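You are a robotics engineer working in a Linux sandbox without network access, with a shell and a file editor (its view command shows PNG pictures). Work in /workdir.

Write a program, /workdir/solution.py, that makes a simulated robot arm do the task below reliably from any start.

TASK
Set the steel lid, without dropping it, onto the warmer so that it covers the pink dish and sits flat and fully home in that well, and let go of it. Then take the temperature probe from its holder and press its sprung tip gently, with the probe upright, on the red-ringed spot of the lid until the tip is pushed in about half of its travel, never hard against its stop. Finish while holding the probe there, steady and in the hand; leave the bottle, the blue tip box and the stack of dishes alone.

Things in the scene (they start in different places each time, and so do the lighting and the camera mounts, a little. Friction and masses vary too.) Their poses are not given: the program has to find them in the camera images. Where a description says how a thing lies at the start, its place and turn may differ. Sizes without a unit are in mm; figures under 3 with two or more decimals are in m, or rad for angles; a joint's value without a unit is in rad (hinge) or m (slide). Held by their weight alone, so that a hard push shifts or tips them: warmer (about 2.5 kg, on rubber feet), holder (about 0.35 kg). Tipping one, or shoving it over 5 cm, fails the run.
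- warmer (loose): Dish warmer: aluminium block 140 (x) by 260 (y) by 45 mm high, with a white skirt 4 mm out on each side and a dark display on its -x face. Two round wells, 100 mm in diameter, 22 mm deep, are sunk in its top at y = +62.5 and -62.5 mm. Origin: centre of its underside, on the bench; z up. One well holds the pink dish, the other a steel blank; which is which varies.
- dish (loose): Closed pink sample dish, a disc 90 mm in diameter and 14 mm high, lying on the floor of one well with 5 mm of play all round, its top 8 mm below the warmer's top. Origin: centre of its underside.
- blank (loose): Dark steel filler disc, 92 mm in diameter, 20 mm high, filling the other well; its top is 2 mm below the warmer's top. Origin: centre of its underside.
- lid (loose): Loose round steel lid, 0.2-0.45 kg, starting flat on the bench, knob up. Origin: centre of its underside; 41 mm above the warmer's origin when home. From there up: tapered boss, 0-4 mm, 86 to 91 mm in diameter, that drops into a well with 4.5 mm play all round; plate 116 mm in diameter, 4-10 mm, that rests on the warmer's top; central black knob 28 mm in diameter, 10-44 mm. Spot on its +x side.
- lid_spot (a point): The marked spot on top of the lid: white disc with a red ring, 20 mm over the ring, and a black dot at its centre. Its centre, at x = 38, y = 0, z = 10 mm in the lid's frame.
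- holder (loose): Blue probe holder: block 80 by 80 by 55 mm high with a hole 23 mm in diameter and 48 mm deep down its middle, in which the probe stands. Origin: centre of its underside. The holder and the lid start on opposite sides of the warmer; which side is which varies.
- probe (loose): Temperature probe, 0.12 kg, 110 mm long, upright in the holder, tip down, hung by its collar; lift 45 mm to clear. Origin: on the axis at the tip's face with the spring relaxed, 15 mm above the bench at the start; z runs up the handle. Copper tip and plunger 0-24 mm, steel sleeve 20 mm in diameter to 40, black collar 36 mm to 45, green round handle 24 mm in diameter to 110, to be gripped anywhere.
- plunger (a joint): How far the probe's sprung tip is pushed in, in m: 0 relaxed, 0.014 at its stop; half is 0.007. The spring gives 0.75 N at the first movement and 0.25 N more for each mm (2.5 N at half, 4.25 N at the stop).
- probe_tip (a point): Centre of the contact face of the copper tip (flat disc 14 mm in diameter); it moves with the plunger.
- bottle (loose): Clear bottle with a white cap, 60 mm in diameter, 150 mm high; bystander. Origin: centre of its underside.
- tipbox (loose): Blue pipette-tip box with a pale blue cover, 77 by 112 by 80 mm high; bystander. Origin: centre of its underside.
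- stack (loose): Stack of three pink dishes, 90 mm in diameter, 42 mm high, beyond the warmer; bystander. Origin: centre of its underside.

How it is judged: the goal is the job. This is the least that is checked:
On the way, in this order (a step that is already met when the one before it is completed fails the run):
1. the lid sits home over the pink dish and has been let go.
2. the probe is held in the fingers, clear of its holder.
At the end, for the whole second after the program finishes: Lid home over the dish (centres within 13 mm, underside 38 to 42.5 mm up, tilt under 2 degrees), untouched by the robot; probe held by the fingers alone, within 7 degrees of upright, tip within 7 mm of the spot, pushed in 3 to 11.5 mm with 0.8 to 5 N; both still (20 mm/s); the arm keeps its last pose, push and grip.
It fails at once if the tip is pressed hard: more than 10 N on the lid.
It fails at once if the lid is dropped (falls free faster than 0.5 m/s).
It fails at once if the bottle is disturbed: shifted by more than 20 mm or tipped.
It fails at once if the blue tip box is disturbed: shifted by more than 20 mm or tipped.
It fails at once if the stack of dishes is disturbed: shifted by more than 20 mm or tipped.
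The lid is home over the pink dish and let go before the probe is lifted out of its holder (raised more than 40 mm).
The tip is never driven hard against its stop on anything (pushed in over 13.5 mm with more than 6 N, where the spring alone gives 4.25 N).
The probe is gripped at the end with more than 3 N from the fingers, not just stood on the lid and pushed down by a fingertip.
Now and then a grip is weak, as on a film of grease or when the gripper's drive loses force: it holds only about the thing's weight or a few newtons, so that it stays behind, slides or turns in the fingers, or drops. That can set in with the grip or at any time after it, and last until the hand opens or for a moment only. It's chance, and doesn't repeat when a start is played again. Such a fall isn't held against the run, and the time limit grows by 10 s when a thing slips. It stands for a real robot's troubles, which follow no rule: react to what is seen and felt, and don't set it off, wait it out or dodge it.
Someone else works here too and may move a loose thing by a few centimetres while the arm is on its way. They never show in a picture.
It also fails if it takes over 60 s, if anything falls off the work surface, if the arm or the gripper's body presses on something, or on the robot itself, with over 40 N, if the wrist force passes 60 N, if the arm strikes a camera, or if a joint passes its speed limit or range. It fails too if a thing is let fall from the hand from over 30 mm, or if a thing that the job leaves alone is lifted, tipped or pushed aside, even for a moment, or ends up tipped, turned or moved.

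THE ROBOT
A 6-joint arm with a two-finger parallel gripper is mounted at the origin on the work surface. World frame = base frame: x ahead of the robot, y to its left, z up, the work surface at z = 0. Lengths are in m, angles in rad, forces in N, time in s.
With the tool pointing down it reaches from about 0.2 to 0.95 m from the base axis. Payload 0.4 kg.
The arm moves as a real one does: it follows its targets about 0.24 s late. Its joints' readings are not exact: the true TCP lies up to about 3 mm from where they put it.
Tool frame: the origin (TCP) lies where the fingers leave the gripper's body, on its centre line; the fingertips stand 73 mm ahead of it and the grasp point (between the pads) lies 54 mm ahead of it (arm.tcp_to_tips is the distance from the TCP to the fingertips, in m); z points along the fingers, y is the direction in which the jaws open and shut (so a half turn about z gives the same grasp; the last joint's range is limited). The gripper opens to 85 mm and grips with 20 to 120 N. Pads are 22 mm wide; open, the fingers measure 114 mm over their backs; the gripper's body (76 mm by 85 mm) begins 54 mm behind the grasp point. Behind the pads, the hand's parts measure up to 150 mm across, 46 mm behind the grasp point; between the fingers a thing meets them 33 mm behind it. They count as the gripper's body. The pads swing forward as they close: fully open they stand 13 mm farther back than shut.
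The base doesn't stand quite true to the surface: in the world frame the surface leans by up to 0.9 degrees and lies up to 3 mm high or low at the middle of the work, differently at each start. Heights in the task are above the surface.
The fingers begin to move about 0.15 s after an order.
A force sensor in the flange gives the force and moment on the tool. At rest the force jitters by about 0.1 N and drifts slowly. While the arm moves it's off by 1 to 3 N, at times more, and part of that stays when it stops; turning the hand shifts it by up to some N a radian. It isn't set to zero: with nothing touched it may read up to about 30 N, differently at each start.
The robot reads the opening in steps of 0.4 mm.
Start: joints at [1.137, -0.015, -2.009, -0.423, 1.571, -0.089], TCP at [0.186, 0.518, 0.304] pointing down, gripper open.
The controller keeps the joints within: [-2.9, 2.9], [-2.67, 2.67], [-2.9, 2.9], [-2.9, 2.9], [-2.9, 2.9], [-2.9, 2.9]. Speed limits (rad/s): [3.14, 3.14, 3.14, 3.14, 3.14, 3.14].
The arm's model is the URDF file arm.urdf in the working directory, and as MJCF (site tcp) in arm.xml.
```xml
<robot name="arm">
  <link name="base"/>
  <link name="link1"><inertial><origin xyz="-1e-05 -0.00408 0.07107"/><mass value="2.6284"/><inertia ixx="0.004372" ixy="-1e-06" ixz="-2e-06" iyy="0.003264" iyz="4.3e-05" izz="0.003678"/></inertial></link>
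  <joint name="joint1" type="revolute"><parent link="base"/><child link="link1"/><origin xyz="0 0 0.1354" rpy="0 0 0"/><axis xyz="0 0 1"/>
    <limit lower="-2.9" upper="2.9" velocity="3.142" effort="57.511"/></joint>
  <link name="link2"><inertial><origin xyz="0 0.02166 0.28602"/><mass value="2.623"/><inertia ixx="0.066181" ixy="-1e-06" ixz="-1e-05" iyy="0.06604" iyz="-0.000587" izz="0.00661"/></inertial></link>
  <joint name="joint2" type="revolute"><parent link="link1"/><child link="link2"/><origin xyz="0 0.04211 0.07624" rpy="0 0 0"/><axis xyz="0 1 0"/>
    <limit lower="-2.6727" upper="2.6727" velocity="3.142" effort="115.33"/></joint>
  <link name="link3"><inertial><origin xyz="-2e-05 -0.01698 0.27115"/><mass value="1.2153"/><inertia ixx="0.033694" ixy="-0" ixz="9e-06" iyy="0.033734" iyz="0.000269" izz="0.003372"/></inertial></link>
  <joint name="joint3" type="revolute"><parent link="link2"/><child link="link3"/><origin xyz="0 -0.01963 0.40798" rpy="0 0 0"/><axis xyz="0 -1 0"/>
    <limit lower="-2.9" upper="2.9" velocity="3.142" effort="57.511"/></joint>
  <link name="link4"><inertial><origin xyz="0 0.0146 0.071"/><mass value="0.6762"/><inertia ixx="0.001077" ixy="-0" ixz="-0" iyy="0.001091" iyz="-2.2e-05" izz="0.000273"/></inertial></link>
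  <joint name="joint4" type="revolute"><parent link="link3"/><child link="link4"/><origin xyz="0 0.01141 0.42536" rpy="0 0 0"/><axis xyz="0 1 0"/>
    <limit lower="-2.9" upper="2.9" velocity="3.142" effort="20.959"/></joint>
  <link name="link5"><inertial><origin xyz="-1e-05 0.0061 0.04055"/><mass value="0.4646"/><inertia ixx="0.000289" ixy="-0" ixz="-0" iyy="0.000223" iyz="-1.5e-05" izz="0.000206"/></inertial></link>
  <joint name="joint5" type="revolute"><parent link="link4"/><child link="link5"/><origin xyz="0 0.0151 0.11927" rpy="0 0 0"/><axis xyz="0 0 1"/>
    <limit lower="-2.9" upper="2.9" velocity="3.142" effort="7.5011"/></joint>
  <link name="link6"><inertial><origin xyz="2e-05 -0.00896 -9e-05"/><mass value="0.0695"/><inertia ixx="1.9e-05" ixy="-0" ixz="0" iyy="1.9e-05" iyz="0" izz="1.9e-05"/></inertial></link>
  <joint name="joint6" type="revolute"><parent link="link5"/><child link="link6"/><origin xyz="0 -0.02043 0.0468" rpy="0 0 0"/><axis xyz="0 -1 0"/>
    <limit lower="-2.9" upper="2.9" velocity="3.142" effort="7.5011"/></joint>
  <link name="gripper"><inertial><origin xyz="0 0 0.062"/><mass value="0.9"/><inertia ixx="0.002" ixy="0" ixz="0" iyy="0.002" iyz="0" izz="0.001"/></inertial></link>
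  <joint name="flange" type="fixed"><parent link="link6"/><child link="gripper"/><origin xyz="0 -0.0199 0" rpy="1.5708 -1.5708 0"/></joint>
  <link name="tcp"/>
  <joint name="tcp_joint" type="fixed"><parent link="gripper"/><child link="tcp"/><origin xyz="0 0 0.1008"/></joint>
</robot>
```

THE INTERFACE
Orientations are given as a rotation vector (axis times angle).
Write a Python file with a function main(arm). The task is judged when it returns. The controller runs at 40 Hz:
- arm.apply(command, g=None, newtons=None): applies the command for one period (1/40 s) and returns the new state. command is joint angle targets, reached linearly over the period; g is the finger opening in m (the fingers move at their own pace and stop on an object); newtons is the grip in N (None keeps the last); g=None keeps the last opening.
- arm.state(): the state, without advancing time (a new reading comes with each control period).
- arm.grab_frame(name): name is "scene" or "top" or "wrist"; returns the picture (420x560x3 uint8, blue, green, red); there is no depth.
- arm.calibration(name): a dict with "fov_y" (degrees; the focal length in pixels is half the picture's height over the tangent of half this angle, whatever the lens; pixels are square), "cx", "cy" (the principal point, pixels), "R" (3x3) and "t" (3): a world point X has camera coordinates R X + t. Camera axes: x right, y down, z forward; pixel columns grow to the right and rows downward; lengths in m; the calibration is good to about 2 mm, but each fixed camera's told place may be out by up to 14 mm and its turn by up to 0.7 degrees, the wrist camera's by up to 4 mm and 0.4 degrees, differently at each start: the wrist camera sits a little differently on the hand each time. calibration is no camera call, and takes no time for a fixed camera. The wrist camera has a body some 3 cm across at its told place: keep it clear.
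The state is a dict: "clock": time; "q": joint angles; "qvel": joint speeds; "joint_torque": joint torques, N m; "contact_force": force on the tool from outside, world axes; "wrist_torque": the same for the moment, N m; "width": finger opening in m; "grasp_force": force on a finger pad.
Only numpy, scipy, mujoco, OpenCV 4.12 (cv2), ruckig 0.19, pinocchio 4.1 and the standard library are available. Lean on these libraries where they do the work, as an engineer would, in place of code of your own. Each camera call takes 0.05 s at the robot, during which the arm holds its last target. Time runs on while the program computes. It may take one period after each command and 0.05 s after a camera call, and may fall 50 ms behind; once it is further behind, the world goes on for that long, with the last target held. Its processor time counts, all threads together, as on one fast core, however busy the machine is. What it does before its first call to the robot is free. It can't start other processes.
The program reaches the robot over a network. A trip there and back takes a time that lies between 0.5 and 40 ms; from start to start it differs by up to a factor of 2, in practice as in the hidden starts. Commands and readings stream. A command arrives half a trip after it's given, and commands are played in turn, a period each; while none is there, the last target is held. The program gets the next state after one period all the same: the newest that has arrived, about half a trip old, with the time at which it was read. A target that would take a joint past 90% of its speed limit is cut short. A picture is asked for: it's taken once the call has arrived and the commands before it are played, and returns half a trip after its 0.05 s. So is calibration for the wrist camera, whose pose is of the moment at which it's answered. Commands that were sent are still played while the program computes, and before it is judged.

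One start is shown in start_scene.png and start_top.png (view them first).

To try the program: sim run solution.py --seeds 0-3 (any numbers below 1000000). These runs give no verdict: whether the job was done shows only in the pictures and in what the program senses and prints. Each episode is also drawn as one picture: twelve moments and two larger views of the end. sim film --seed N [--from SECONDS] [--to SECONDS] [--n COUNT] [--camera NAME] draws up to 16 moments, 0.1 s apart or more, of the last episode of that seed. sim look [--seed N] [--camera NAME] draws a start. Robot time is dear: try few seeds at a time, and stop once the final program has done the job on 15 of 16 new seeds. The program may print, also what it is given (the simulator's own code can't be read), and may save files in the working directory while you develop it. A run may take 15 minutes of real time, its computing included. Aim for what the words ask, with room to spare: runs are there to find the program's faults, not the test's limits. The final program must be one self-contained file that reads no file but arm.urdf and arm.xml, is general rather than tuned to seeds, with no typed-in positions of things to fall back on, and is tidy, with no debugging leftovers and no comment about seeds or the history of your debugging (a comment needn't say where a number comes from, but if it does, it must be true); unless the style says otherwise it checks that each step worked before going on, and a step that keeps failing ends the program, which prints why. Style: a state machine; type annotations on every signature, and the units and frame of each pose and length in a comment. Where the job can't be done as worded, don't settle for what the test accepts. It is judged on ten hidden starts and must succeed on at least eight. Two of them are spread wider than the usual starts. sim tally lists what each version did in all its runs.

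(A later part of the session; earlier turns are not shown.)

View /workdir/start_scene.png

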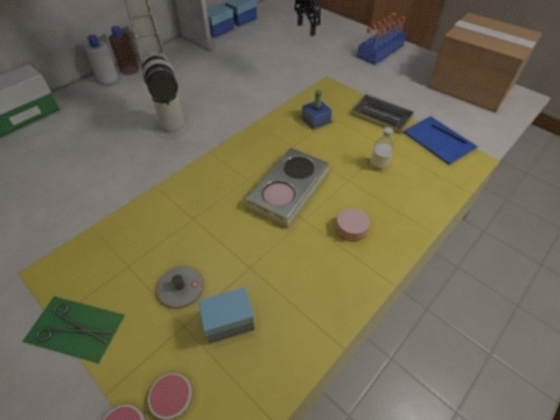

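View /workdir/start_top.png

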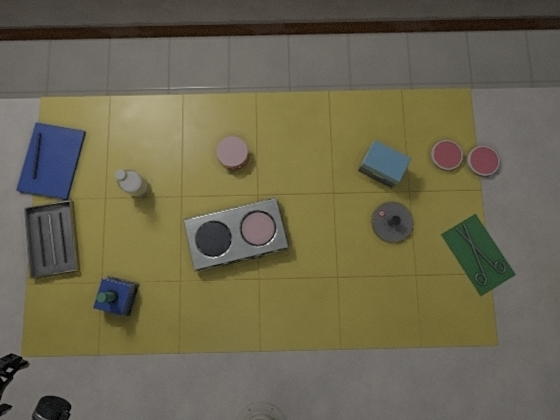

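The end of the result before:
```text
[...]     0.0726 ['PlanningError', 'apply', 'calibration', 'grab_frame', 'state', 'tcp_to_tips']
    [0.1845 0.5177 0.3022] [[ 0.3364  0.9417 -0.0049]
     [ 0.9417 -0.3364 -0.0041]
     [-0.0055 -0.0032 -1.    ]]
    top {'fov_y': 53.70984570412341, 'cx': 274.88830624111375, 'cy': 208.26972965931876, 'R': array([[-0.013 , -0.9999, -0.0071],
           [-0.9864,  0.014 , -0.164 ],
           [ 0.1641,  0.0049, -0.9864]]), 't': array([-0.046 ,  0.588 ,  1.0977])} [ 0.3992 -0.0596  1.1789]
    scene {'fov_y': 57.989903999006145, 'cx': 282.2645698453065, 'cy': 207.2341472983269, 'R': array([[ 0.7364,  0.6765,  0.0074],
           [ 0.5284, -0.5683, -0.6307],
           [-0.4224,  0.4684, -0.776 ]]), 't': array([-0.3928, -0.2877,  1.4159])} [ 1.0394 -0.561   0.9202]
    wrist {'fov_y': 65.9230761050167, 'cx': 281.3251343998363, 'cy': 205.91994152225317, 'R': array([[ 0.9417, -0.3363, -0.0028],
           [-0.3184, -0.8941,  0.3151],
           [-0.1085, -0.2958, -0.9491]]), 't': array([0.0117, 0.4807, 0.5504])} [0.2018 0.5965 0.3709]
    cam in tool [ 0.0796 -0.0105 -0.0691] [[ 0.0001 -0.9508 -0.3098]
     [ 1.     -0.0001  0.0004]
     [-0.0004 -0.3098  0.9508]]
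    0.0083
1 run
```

```bash
cd /workdir; for s in $(seq 24 59); do for c in top; do p=$(sim look --seed $s --camera $c | cut -d' ' -f2); mv $p dev/looks/${c}_$s.png; done; done
python -c "
import cv2,numpy as np
ims=[cv2.resize(cv2.imread(f'dev/looks/top_{s}.png')[70:370,20:540],None,fx=.75,fy=.75,interpolation=cv2.INTER_AREA) for s in range(24,60)]
cv2.imwrite(f'dev/m0.png',np.vstack([np.hstack(ims[i*4:i*4+4]) for i in range(9)]))
ims=[cv2.resize(cv2.imread(f'dev/looks/top_{s}.png')[110:300,100:430],None,fx=3,fy=3,interpolation=cv2.INTER_CUBIC) for s in (9,13,15,2)]
cv2.imwrite(f'dev/m1.png',np.vstack([np.hstack(ims[i*2:i*2+2]) for i in range(2)]))
"
```

View /workdir/dev/m0.png

View /workdir/dev/m1.png

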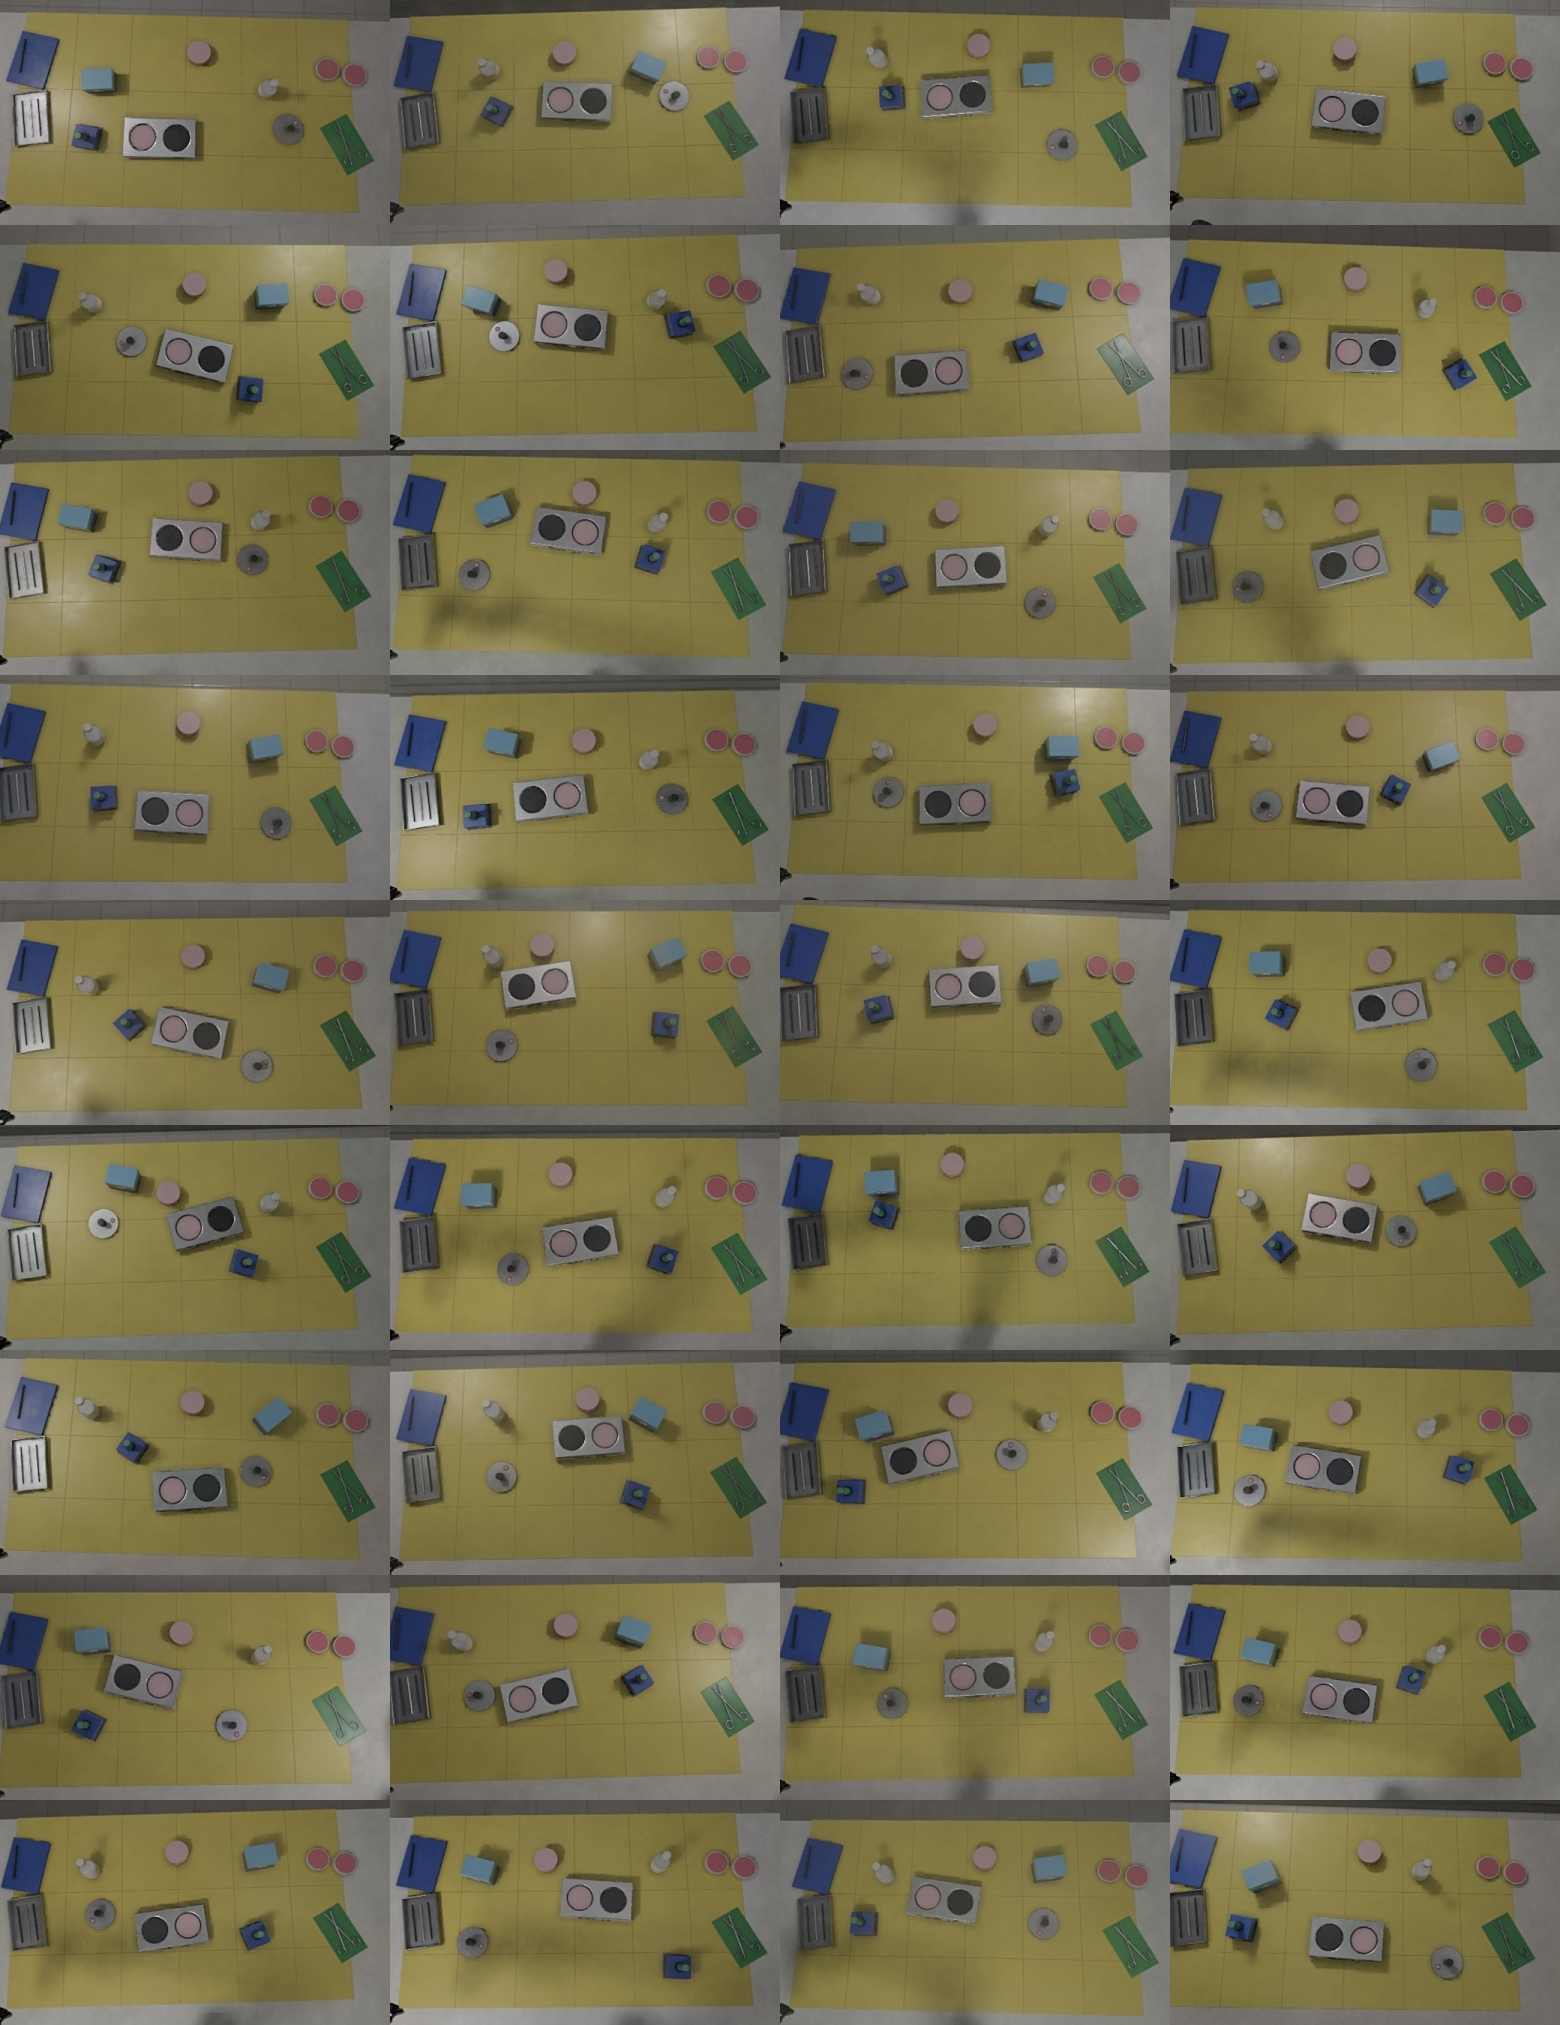

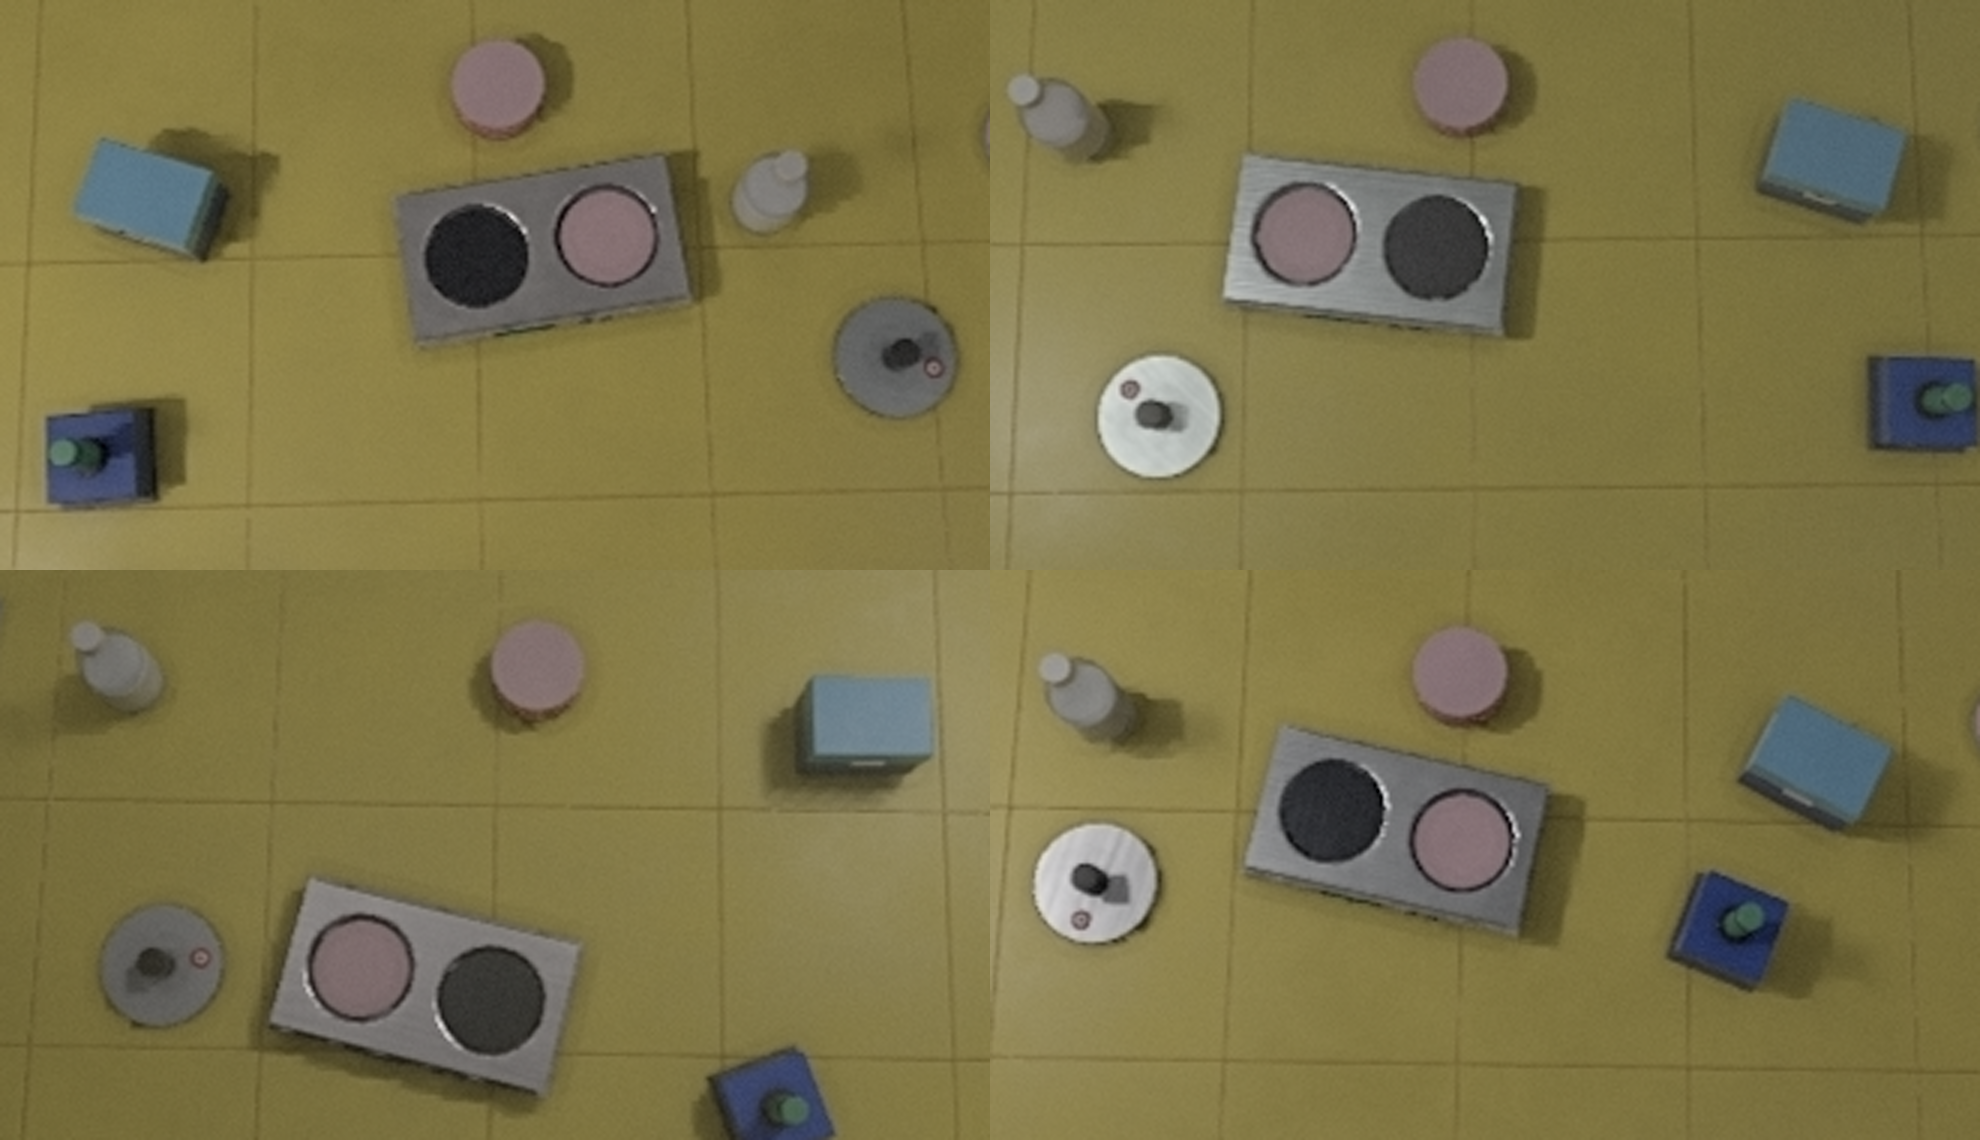

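```bash
cd /workdir; cat > dev/vis0.py <<'E'
import numpy as np, cv2, pickle
class View:
    def __init__(s,img,c):
        s.img=img; s.R=np.array(c['R']); s.t=np.array(c['t']); f=img.shape[0]/2/np.tan(np.radians(c['fov_y'])/2)
        s.K=np.array([[f,0,c['cx']],[0,f,c['cy']],[0,0,1]]); s.C=-s.R.T@s.t
    def project(s,P):
        p=(np.asarray(P)@s.R.T+s.t)@s.K.T; return p[...,:2]/p[...,2:]
    def plan(s,z,o,shape,cell):
        A=np.array([[0,cell,o[0]],[cell,0,o[1]],[0,0,z]])
        M=s.R@A; M[:,2]+=s.t
        return cv2.warpPerspective(s.img,s.K@M,shape[::-1],flags=cv2.INTER_LINEAR|cv2.WARP_INVERSE_MAP)
def classes(img):
    L=np.log(cv2.GaussianBlur(img,(3,3),0).astype(np.float32)+12); b,g,r=cv2.split(L)
    rg=r-g; yb=(r+g)/2-b
    return dict(rg=rg,yb=yb,l=g,
      grey=(abs(rg)<.11)&(abs(yb)<.2), pink=(rg>.12)&(yb<.25), green=(rg<-.18)&(g-b>.08), blue=(b-g>.3), pale=(rg<-.15)&(g-b<0)&(b-g<.3))
def ring(m,r0,r1,cell):
    n=int(r1/cell)+1; y,x=np.mgrid[-n:n+1,-n:n+1]; d=np.hypot(x,y)*cell
    k=((d>=r0)&(d<=r1)).astype(np.float32); return cv2.filter2D(m.astype(np.float32),-1,k/k.sum())
def coarse(v):
    cell=.004;o=np.array([.15,-.6]);sh=(190,300); out={}
    def best(S,z):
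        i=np.unravel_index(S.argmax(),S.shape); return np.r_[o+np.array(i)*cell,z],S[i]
    c=classes(v.plan(.04,o,sh,cell))
    out['dish']=best(ring(c['pink'],0,.042,cell)*ring(c['grey'],.052,.066,cell),.04)
    dk=(ring(c['l'],.052,.064,cell)-ring(c['l'],0,.042,cell))*ring(c['grey'],0,.064,cell)
    X,Y=np.mgrid[:sh[0],:sh[1]]; X=o[0]+X*cell; Y=o[1]+Y*cell
    d=np.hypot(X-out['dish'][0][0],Y-out['dish'][0][1]); out['blank']=best(dk*(abs(d-.125)<.012),.04)
    c=classes(v.plan(.01,o,sh,cell))
    out['lid']=best(ring(c['grey'],.03,.054,cell)-ring(c['grey'],.062,.074,cell),.01)
    c=classes(v.plan(.125,o,sh,cell)); c2=classes(v.plan(.055,o,sh,cell))
    out['probe']=best(ring(c['green'],0,.012,cell)*ring(c2['blue'],.02,.04,cell),.125)
    c=classes(v.plan(.08,o,sh,cell))
    out['box']=best(ring(c['pale'],0,.055,cell),.08)
    c=classes(v.plan(.14,o,sh,cell));c1=classes(v.plan(.07,o,sh,cell));c2=classes(v.plan(.02,o,sh,cell))
    out['bottle']=best(ring(c['grey'],0,.014,cell)*ring(c2['grey'],0,.024,cell)*(ring(c1['grey'],0,.028,cell)-ring(c1['grey'],.042,.06,cell)),.15)
    return out
if __name__=='__main__':
    cal=pickle.load(open('dev/cal0.pkl','rb')); ims=[]
    for s in range(60):
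        v=View(cv2.imread(f'dev/looks/top_{s}.png'),cal['top']); o=coarse(v); im=v.img.copy()
        print(s,' '.join(f'{k} {p[0]:.2f},{p[1]:.2f} {sc:.2f}|' for k,(p,sc) in o.items()))
        for k,(p,sc) in o.items():
            u=tuple(v.project(p).astype(int)); cv2.circle(im,u,3,(0,0,255),-1); cv2.putText(im,k[:3],u,0,.6,(255,255,255),1)
        ims.append(cv2.resize(im[70:370,20:540],None,fx=.6,fy=.6,interpolation=cv2.INTER_AREA))
    cv2.imwrite('dev/m0.png',np.vstack([np.hstack(ims[i*6:i*6+6]) for i in range(10)]))
E
python dev/vis0.py
```

View /workdir/dev/m0.png

```text
0 dish 0.57,-0.12 0.99| blank 0.60,0.00 0.88| lid 0.49,-0.29 0.96| probe 0.62,0.22 0.21| box 0.71,-0.28 0.78| bottle 0.75,0.30 0.82|
1 dish 0.64,-0.02 0.82| blank 0.61,0.10 0.67| lid 0.53,-0.30 0.95| probe 0.52,0.22 0.35| box 0.73,0.34 0.77| bottle 0.72,-0.31 0.96|
2 dish 0.61,-0.00 0.92| blank 0.64,0.12 0.88| lid 0.58,0.35 1.00| probe 0.53,-0.25 0.45| box 0.68,-0.33 0.76| bottle 0.75,0.35 0.68|
3 dish 0.61,-0.02 0.84| blank 0.61,-0.13 0.87| lid 0.55,-0.29 0.92| probe 0.59,0.18 0.26| box 0.76,0.27 0.68| bottle 0.72,-0.38 0.75|
4 dish 0.52,0.03 0.98| blank 0.49,-0.09 0.83| lid 0.46,-0.26 0.94| probe 0.41,0.24 0.27| box 0.73,0.27 0.76| bottle 0.74,-0.36 0.88|
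5 dish 0.52,0.04 0.72| blank 0.51,-0.08 0.94| lid 0.52,-0.32 0.92| probe 0.49,0.33 0.23| box 0.69,0.37 0.77| bottle 0.72,-0.27 0.90|
6 dish 0.63,0.00 0.84| blank 0.64,0.12 0.72| lid 0.39,0.43 0.90| probe 0.31,-0.38 0.22| box 0.70,0.35 0.77| bottle 0.69,-0.35 0.76|
7 dish 0.58,0.16 0.94| blank 0.56,0.04 0.84| lid 0.53,-0.24 0.93| probe 0.43,0.20 0.23| box 0.68,0.33 0.79| bottle 0.69,-0.35 0.85|
8 dish 0.50,0.12 0.85| blank 0.51,-0.01 1.01| lid 0.51,-0.18 0.96| probe 0.42,0.28 0.46| box 0.68,-0.31 0.77| bottle 0.71,0.29 0.92|
9 dish 0.64,-0.13 1.00| blank 0.63,-0.01 0.92| lid 0.53,-0.40 0.98| probe 0.45,0.33 0.22| box 0.68,0.29 0.74| bottle 0.68,-0.28 0.96|
10 dish 0.71,-0.02 0.90| blank 0.74,0.10 0.64| lid 0.54,-0.22 0.98| probe 0.59,0.30 0.28| box 0.72,-0.33 0.80| bottle 0.77,0.29 0.61|
11 dish 0.49,-0.08 0.93| blank 0.46,-0.20 0.73| lid 0.39,0.20 0.94| probe 0.61,-0.34 0.16| box 0.70,0.28 0.77| bottle 0.74,-0.32 0.81|
12 dish 0.62,0.03 0.88| blank 0.64,0.16 1.06| lid 0.43,-0.36 1.00| probe 0.50,0.30 0.37| box 0.75,-0.29 0.76| bottle 0.73,0.32 0.92|
13 dish 0.65,0.14 0.58| blank 0.63,0.02 0.65| lid 0.48,0.28 1.00| probe 0.48,-0.42 0.34| box 0.71,-0.35 0.76| bottle 0.60,0.18 0.66|
14 dish 0.53,0.08 0.93| blank 0.55,-0.04 0.77| lid 0.58,0.25 0.95| probe 0.44,-0.40 0.15| box 0.70,-0.31 0.71| bottle 0.75,0.30 0.85|
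15 dish 0.49,0.10 0.82| blank 0.47,-0.02 0.68| lid 0.51,0.29 0.95| probe 0.37,-0.27 0.24| box 0.70,-0.36 0.18| bottle 0.78,0.32 0.69|
16 dish 0.43,0.14 0.90| blank 0.42,0.01 0.94| lid 0.52,-0.38 1.00| probe 0.48,0.31 0.39| box 0.68,0.27 0.75| bottle 0.69,-0.31 0.82|
17 dish 0.61,0.02 0.85| blank 0.60,-0.11 0.73| lid 0.41,0.24 1.00| probe 0.49,-0.24 0.37| box 0.65,-0.37 0.77| bottle 0.57,0.06 0.73|
18 dish 0.59,-0.02 0.79| blank 0.63,0.10 0.78| lid 0.45,0.24 0.94| probe 0.45,-0.41 0.34| box 0.68,-0.32 0.84| bottle 0.79,0.31 0.91|
19 dish 0.57,0.11 0.85| blank 0.53,-0.02 0.73| lid 0.38,-0.23 0.98| probe 0.45,0.31 0.36| box 0.72,0.36 0.75| bottle 0.69,-0.36 0.76|
20 dish 0.59,-0.16 0.93| blank 0.59,-0.04 0.81| lid 0.53,-0.39 0.98| probe 0.38,0.26 0.40| box 0.66,-0.31 0.70| bottle 0.72,0.33 0.95|
21 dish 0.64,0.02 0.75| blank 0.63,-0.10 0.56| lid 0.41,0.23 0.97| probe 0.49,-0.30 0.32| box 0.65,0.30 0.73| bottle 0.66,-0.31 0.87|
22 dish 0.58,0.06 0.87| blank 0.60,-0.06 0.70| lid 0.51,-0.48 0.96| probe 0.51,0.28 0.16| box 0.72,-0.32 0.79| bottle 0.76,0.30 0.87|
23 dish 0.71,0.05 0.88| blank 0.68,-0.07 0.83| lid 0.49,-0.26 0.97| probe 0.52,0.36 0.22| box 0.67,-0.33 0.73| bottle 0.76,0.29 0.61|
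24 dish 0.47,0.13 0.95| blank 0.47,0.00 0.96| lid 0.49,-0.42 0.92| probe 0.47,0.33 0.03| box 0.68,0.28 0.67| bottle 0.64,-0.34 0.87|
25 dish 0.60,0.02 0.76| blank 0.60,-0.10 0.72| lid 0.62,-0.41 0.99| probe 0.15,-0.60 0.00| box 0.72,-0.30 0.64| bottle 0.72,0.29 0.68|
26 dish 0.61,0.06 0.86| blank 0.62,-0.06 0.68| lid 0.43,-0.39 0.96| probe 0.61,0.24 0.34| box 0.69,-0.30 0.75| bottle 0.77,0.30 0.87|
27 dish 0.57,0.06 0.97| blank 0.56,-0.07 0.75| lid 0.53,-0.46 0.94| probe 0.63,0.38 0.24| box 0.70,-0.31 0.76| bottle 0.71,0.29 0.69|
28 dish 0.51,-0.01 0.77| blank 0.48,-0.12 1.03| lid 0.55,0.18 0.97| probe 0.37,-0.26 0.44| box 0.70,-0.35 0.75| bottle 0.69,0.32 0.72|
29 dish 0.61,0.05 0.91| blank 0.59,-0.08 0.78| lid 0.57,0.24 1.00| probe 0.60,-0.41 0.46| box 0.68,0.31 0.49| bottle 0.69,-0.33 0.73|
30 dish 0.44,0.03 0.97| blank 0.43,0.16 0.75| lid 0.43,0.38 0.95| probe 0.51,-0.26 0.33| box 0.71,-0.34 0.76| bottle 0.72,0.32 0.89|
31 dish 0.51,-0.01 0.98| blank 0.50,-0.13 0.81| lid 0.53,0.24 0.91| probe 0.42,-0.41 0.23| box 0.72,0.30 0.80| bottle 0.66,-0.30 0.96|
32 dish 0.64,-0.10 1.00| blank 0.65,0.03 0.89| lid 0.57,-0.28 0.92| probe 0.53,0.27 0.03| box 0.73,0.37 0.75| bottle 0.71,-0.31 0.91|
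33 dish 0.67,-0.07 0.95| blank 0.69,0.06 0.71| lid 0.52,0.35 0.95| probe 0.56,-0.30 0.43| box 0.75,0.27 0.83| bottle 0.70,-0.34 0.95|
34 dish 0.54,0.01 0.80| blank 0.55,-0.11 0.78| lid 0.41,-0.30 0.90| probe 0.49,0.23 0.19| box 0.67,0.33 0.70| bottle 0.69,-0.34 0.73|
35 dish 0.57,-0.07 0.79| blank 0.55,0.05 0.63| lid 0.47,0.38 0.95| probe 0.45,-0.30 0.21| box 0.70,-0.36 0.75| bottle 0.72,0.27 0.81|
36 dish 0.46,-0.04 0.87| blank 0.47,0.08 0.66| lid 0.42,-0.36 0.94| probe 0.52,0.26 0.32| box 0.69,-0.33 0.72| bottle 0.51,-0.09 0.71|
37 dish 0.53,0.00 0.92| blank 0.51,0.12 0.93| lid 0.51,-0.39 0.93| probe 0.46,0.33 0.12| box 0.73,0.24 0.77| bottle 0.65,-0.30 0.99|
38 dish 0.50,-0.06 0.81| blank 0.50,0.07 0.70| lid 0.55,0.26 0.98| probe 0.57,-0.40 0.23| box 0.69,-0.39 0.72| bottle 0.69,0.28 0.73|
39 dish 0.51,0.11 1.00| blank 0.50,-0.01 0.90| lid 0.49,0.30 0.95| probe 0.55,-0.18 0.21| box 0.60,-0.32 0.09| bottle 0.72,0.32 0.74|
40 dish 0.50,0.01 0.96| blank 0.47,-0.11 0.72| lid 0.36,-0.29 0.96| probe 0.52,0.17 0.15| box 0.68,-0.35 0.74| bottle 0.46,0.06 0.65|
41 dish 0.67,0.05 0.85| blank 0.66,0.17 0.83| lid 0.44,0.24 0.94| probe 0.52,-0.51 0.00| box 0.77,-0.42 0.32| bottle 0.77,0.28 0.81|
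42 dish 0.65,0.03 0.91| blank 0.67,-0.10 0.66| lid 0.53,-0.34 0.90| probe 0.57,0.28 0.28| box 0.70,-0.32 0.67| bottle 0.77,0.28 0.69|
43 dish 0.59,-0.21 0.85| blank 0.57,-0.09 0.90| lid 0.36,-0.27 0.95| probe 0.55,0.24 0.24| box 0.74,0.30 0.80| bottle 0.70,-0.36 0.96|
44 dish 0.60,-0.04 0.89| blank 0.63,-0.16 0.94| lid 0.62,0.28 1.00| probe 0.46,-0.24 0.42| box 0.78,0.20 0.76| bottle 0.68,-0.34 0.91|
45 dish 0.53,0.01 0.97| blank 0.55,-0.11 0.83| lid 0.45,0.20 0.94| probe 0.47,-0.34 0.47| box 0.72,0.33 0.79| bottle 0.70,-0.37 0.92|
46 dish 0.59,-0.20 0.72| blank 0.59,-0.08 0.82| lid 0.47,-0.35 0.97| probe 0.64,0.27 0.37| box 0.76,0.28 0.84| bottle 0.71,-0.36 0.97|
47 dish 0.64,0.09 1.00| blank 0.62,-0.03 0.85| lid 0.58,-0.20 0.97| probe 0.53,0.24 0.27| box 0.74,-0.34 0.78| bottle 0.70,0.36 0.73|
48 dish 0.45,0.02 0.83| blank 0.46,-0.11 0.71| lid 0.53,-0.30 0.94| probe 0.61,0.16 0.25| box 0.72,-0.35 0.77| bottle 0.50,0.06 0.73|
49 dish 0.66,-0.14 0.90| blank 0.65,-0.02 0.78| lid 0.51,0.25 0.97| probe 0.43,-0.25 0.34| box 0.73,-0.30 0.75| bottle 0.76,0.28 0.77|
50 dish 0.59,0.08 0.98| blank 0.57,0.20 0.79| lid 0.59,-0.21 0.96| probe 0.46,0.39 0.56| box 0.69,0.30 0.83| bottle 0.70,-0.34 0.83|
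51 dish 0.54,0.15 0.91| blank 0.52,0.03 0.72| lid 0.46,0.37 0.97| probe 0.52,-0.41 0.35| box 0.65,0.32 0.77| bottle 0.68,-0.30 0.96|
52 dish 0.57,0.06 0.99| blank 0.60,0.18 0.83| lid 0.42,-0.20 0.97| probe 0.43,0.32 0.44| box 0.73,0.31 0.79| bottle 0.67,-0.32 0.74|
53 dish 0.52,0.16 0.95| blank 0.55,0.04 0.91| lid 0.53,0.34 0.94| probe 0.58,-0.26 0.33| box 0.76,-0.25 0.77| bottle 0.73,0.39 0.85|
54 dish 0.59,-0.02 0.91| blank 0.60,-0.15 0.63| lid 0.51,0.25 0.92| probe 0.50,-0.29 0.17| box 0.67,0.32 0.76| bottle 0.72,-0.33 0.97|
55 dish 0.53,0.09 0.92| blank 0.51,-0.03 0.75| lid 0.52,0.38 0.94| probe 0.58,-0.24 0.38| box 0.69,0.32 0.75| bottle 0.67,-0.33 0.98|
56 dish 0.51,-0.04 0.98| blank 0.49,0.08 0.72| lid 0.56,0.29 0.93| probe 0.47,-0.28 0.44| box 0.76,-0.31 0.77| bottle 0.72,0.33 0.78|
57 dish 0.61,-0.05 0.96| blank 0.60,-0.17 0.84| lid 0.45,0.36 0.96| probe 0.36,-0.39 0.35| box 0.72,0.32 0.76| bottle 0.74,-0.35 0.96|
58 dish 0.61,0.11 0.80| blank 0.59,-0.01 0.66| lid 0.51,-0.32 0.95| probe 0.52,0.34 0.33| box 0.71,-0.34 0.70| bottle 0.71,0.27 0.90|
59 dish 0.45,-0.06 0.85| blank 0.47,0.06 0.76| lid 0.37,-0.37 0.94| probe 0.51,0.39 0.38| box 0.69,0.32 0.67| bottle 0.71,-0.28 0.84|
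```

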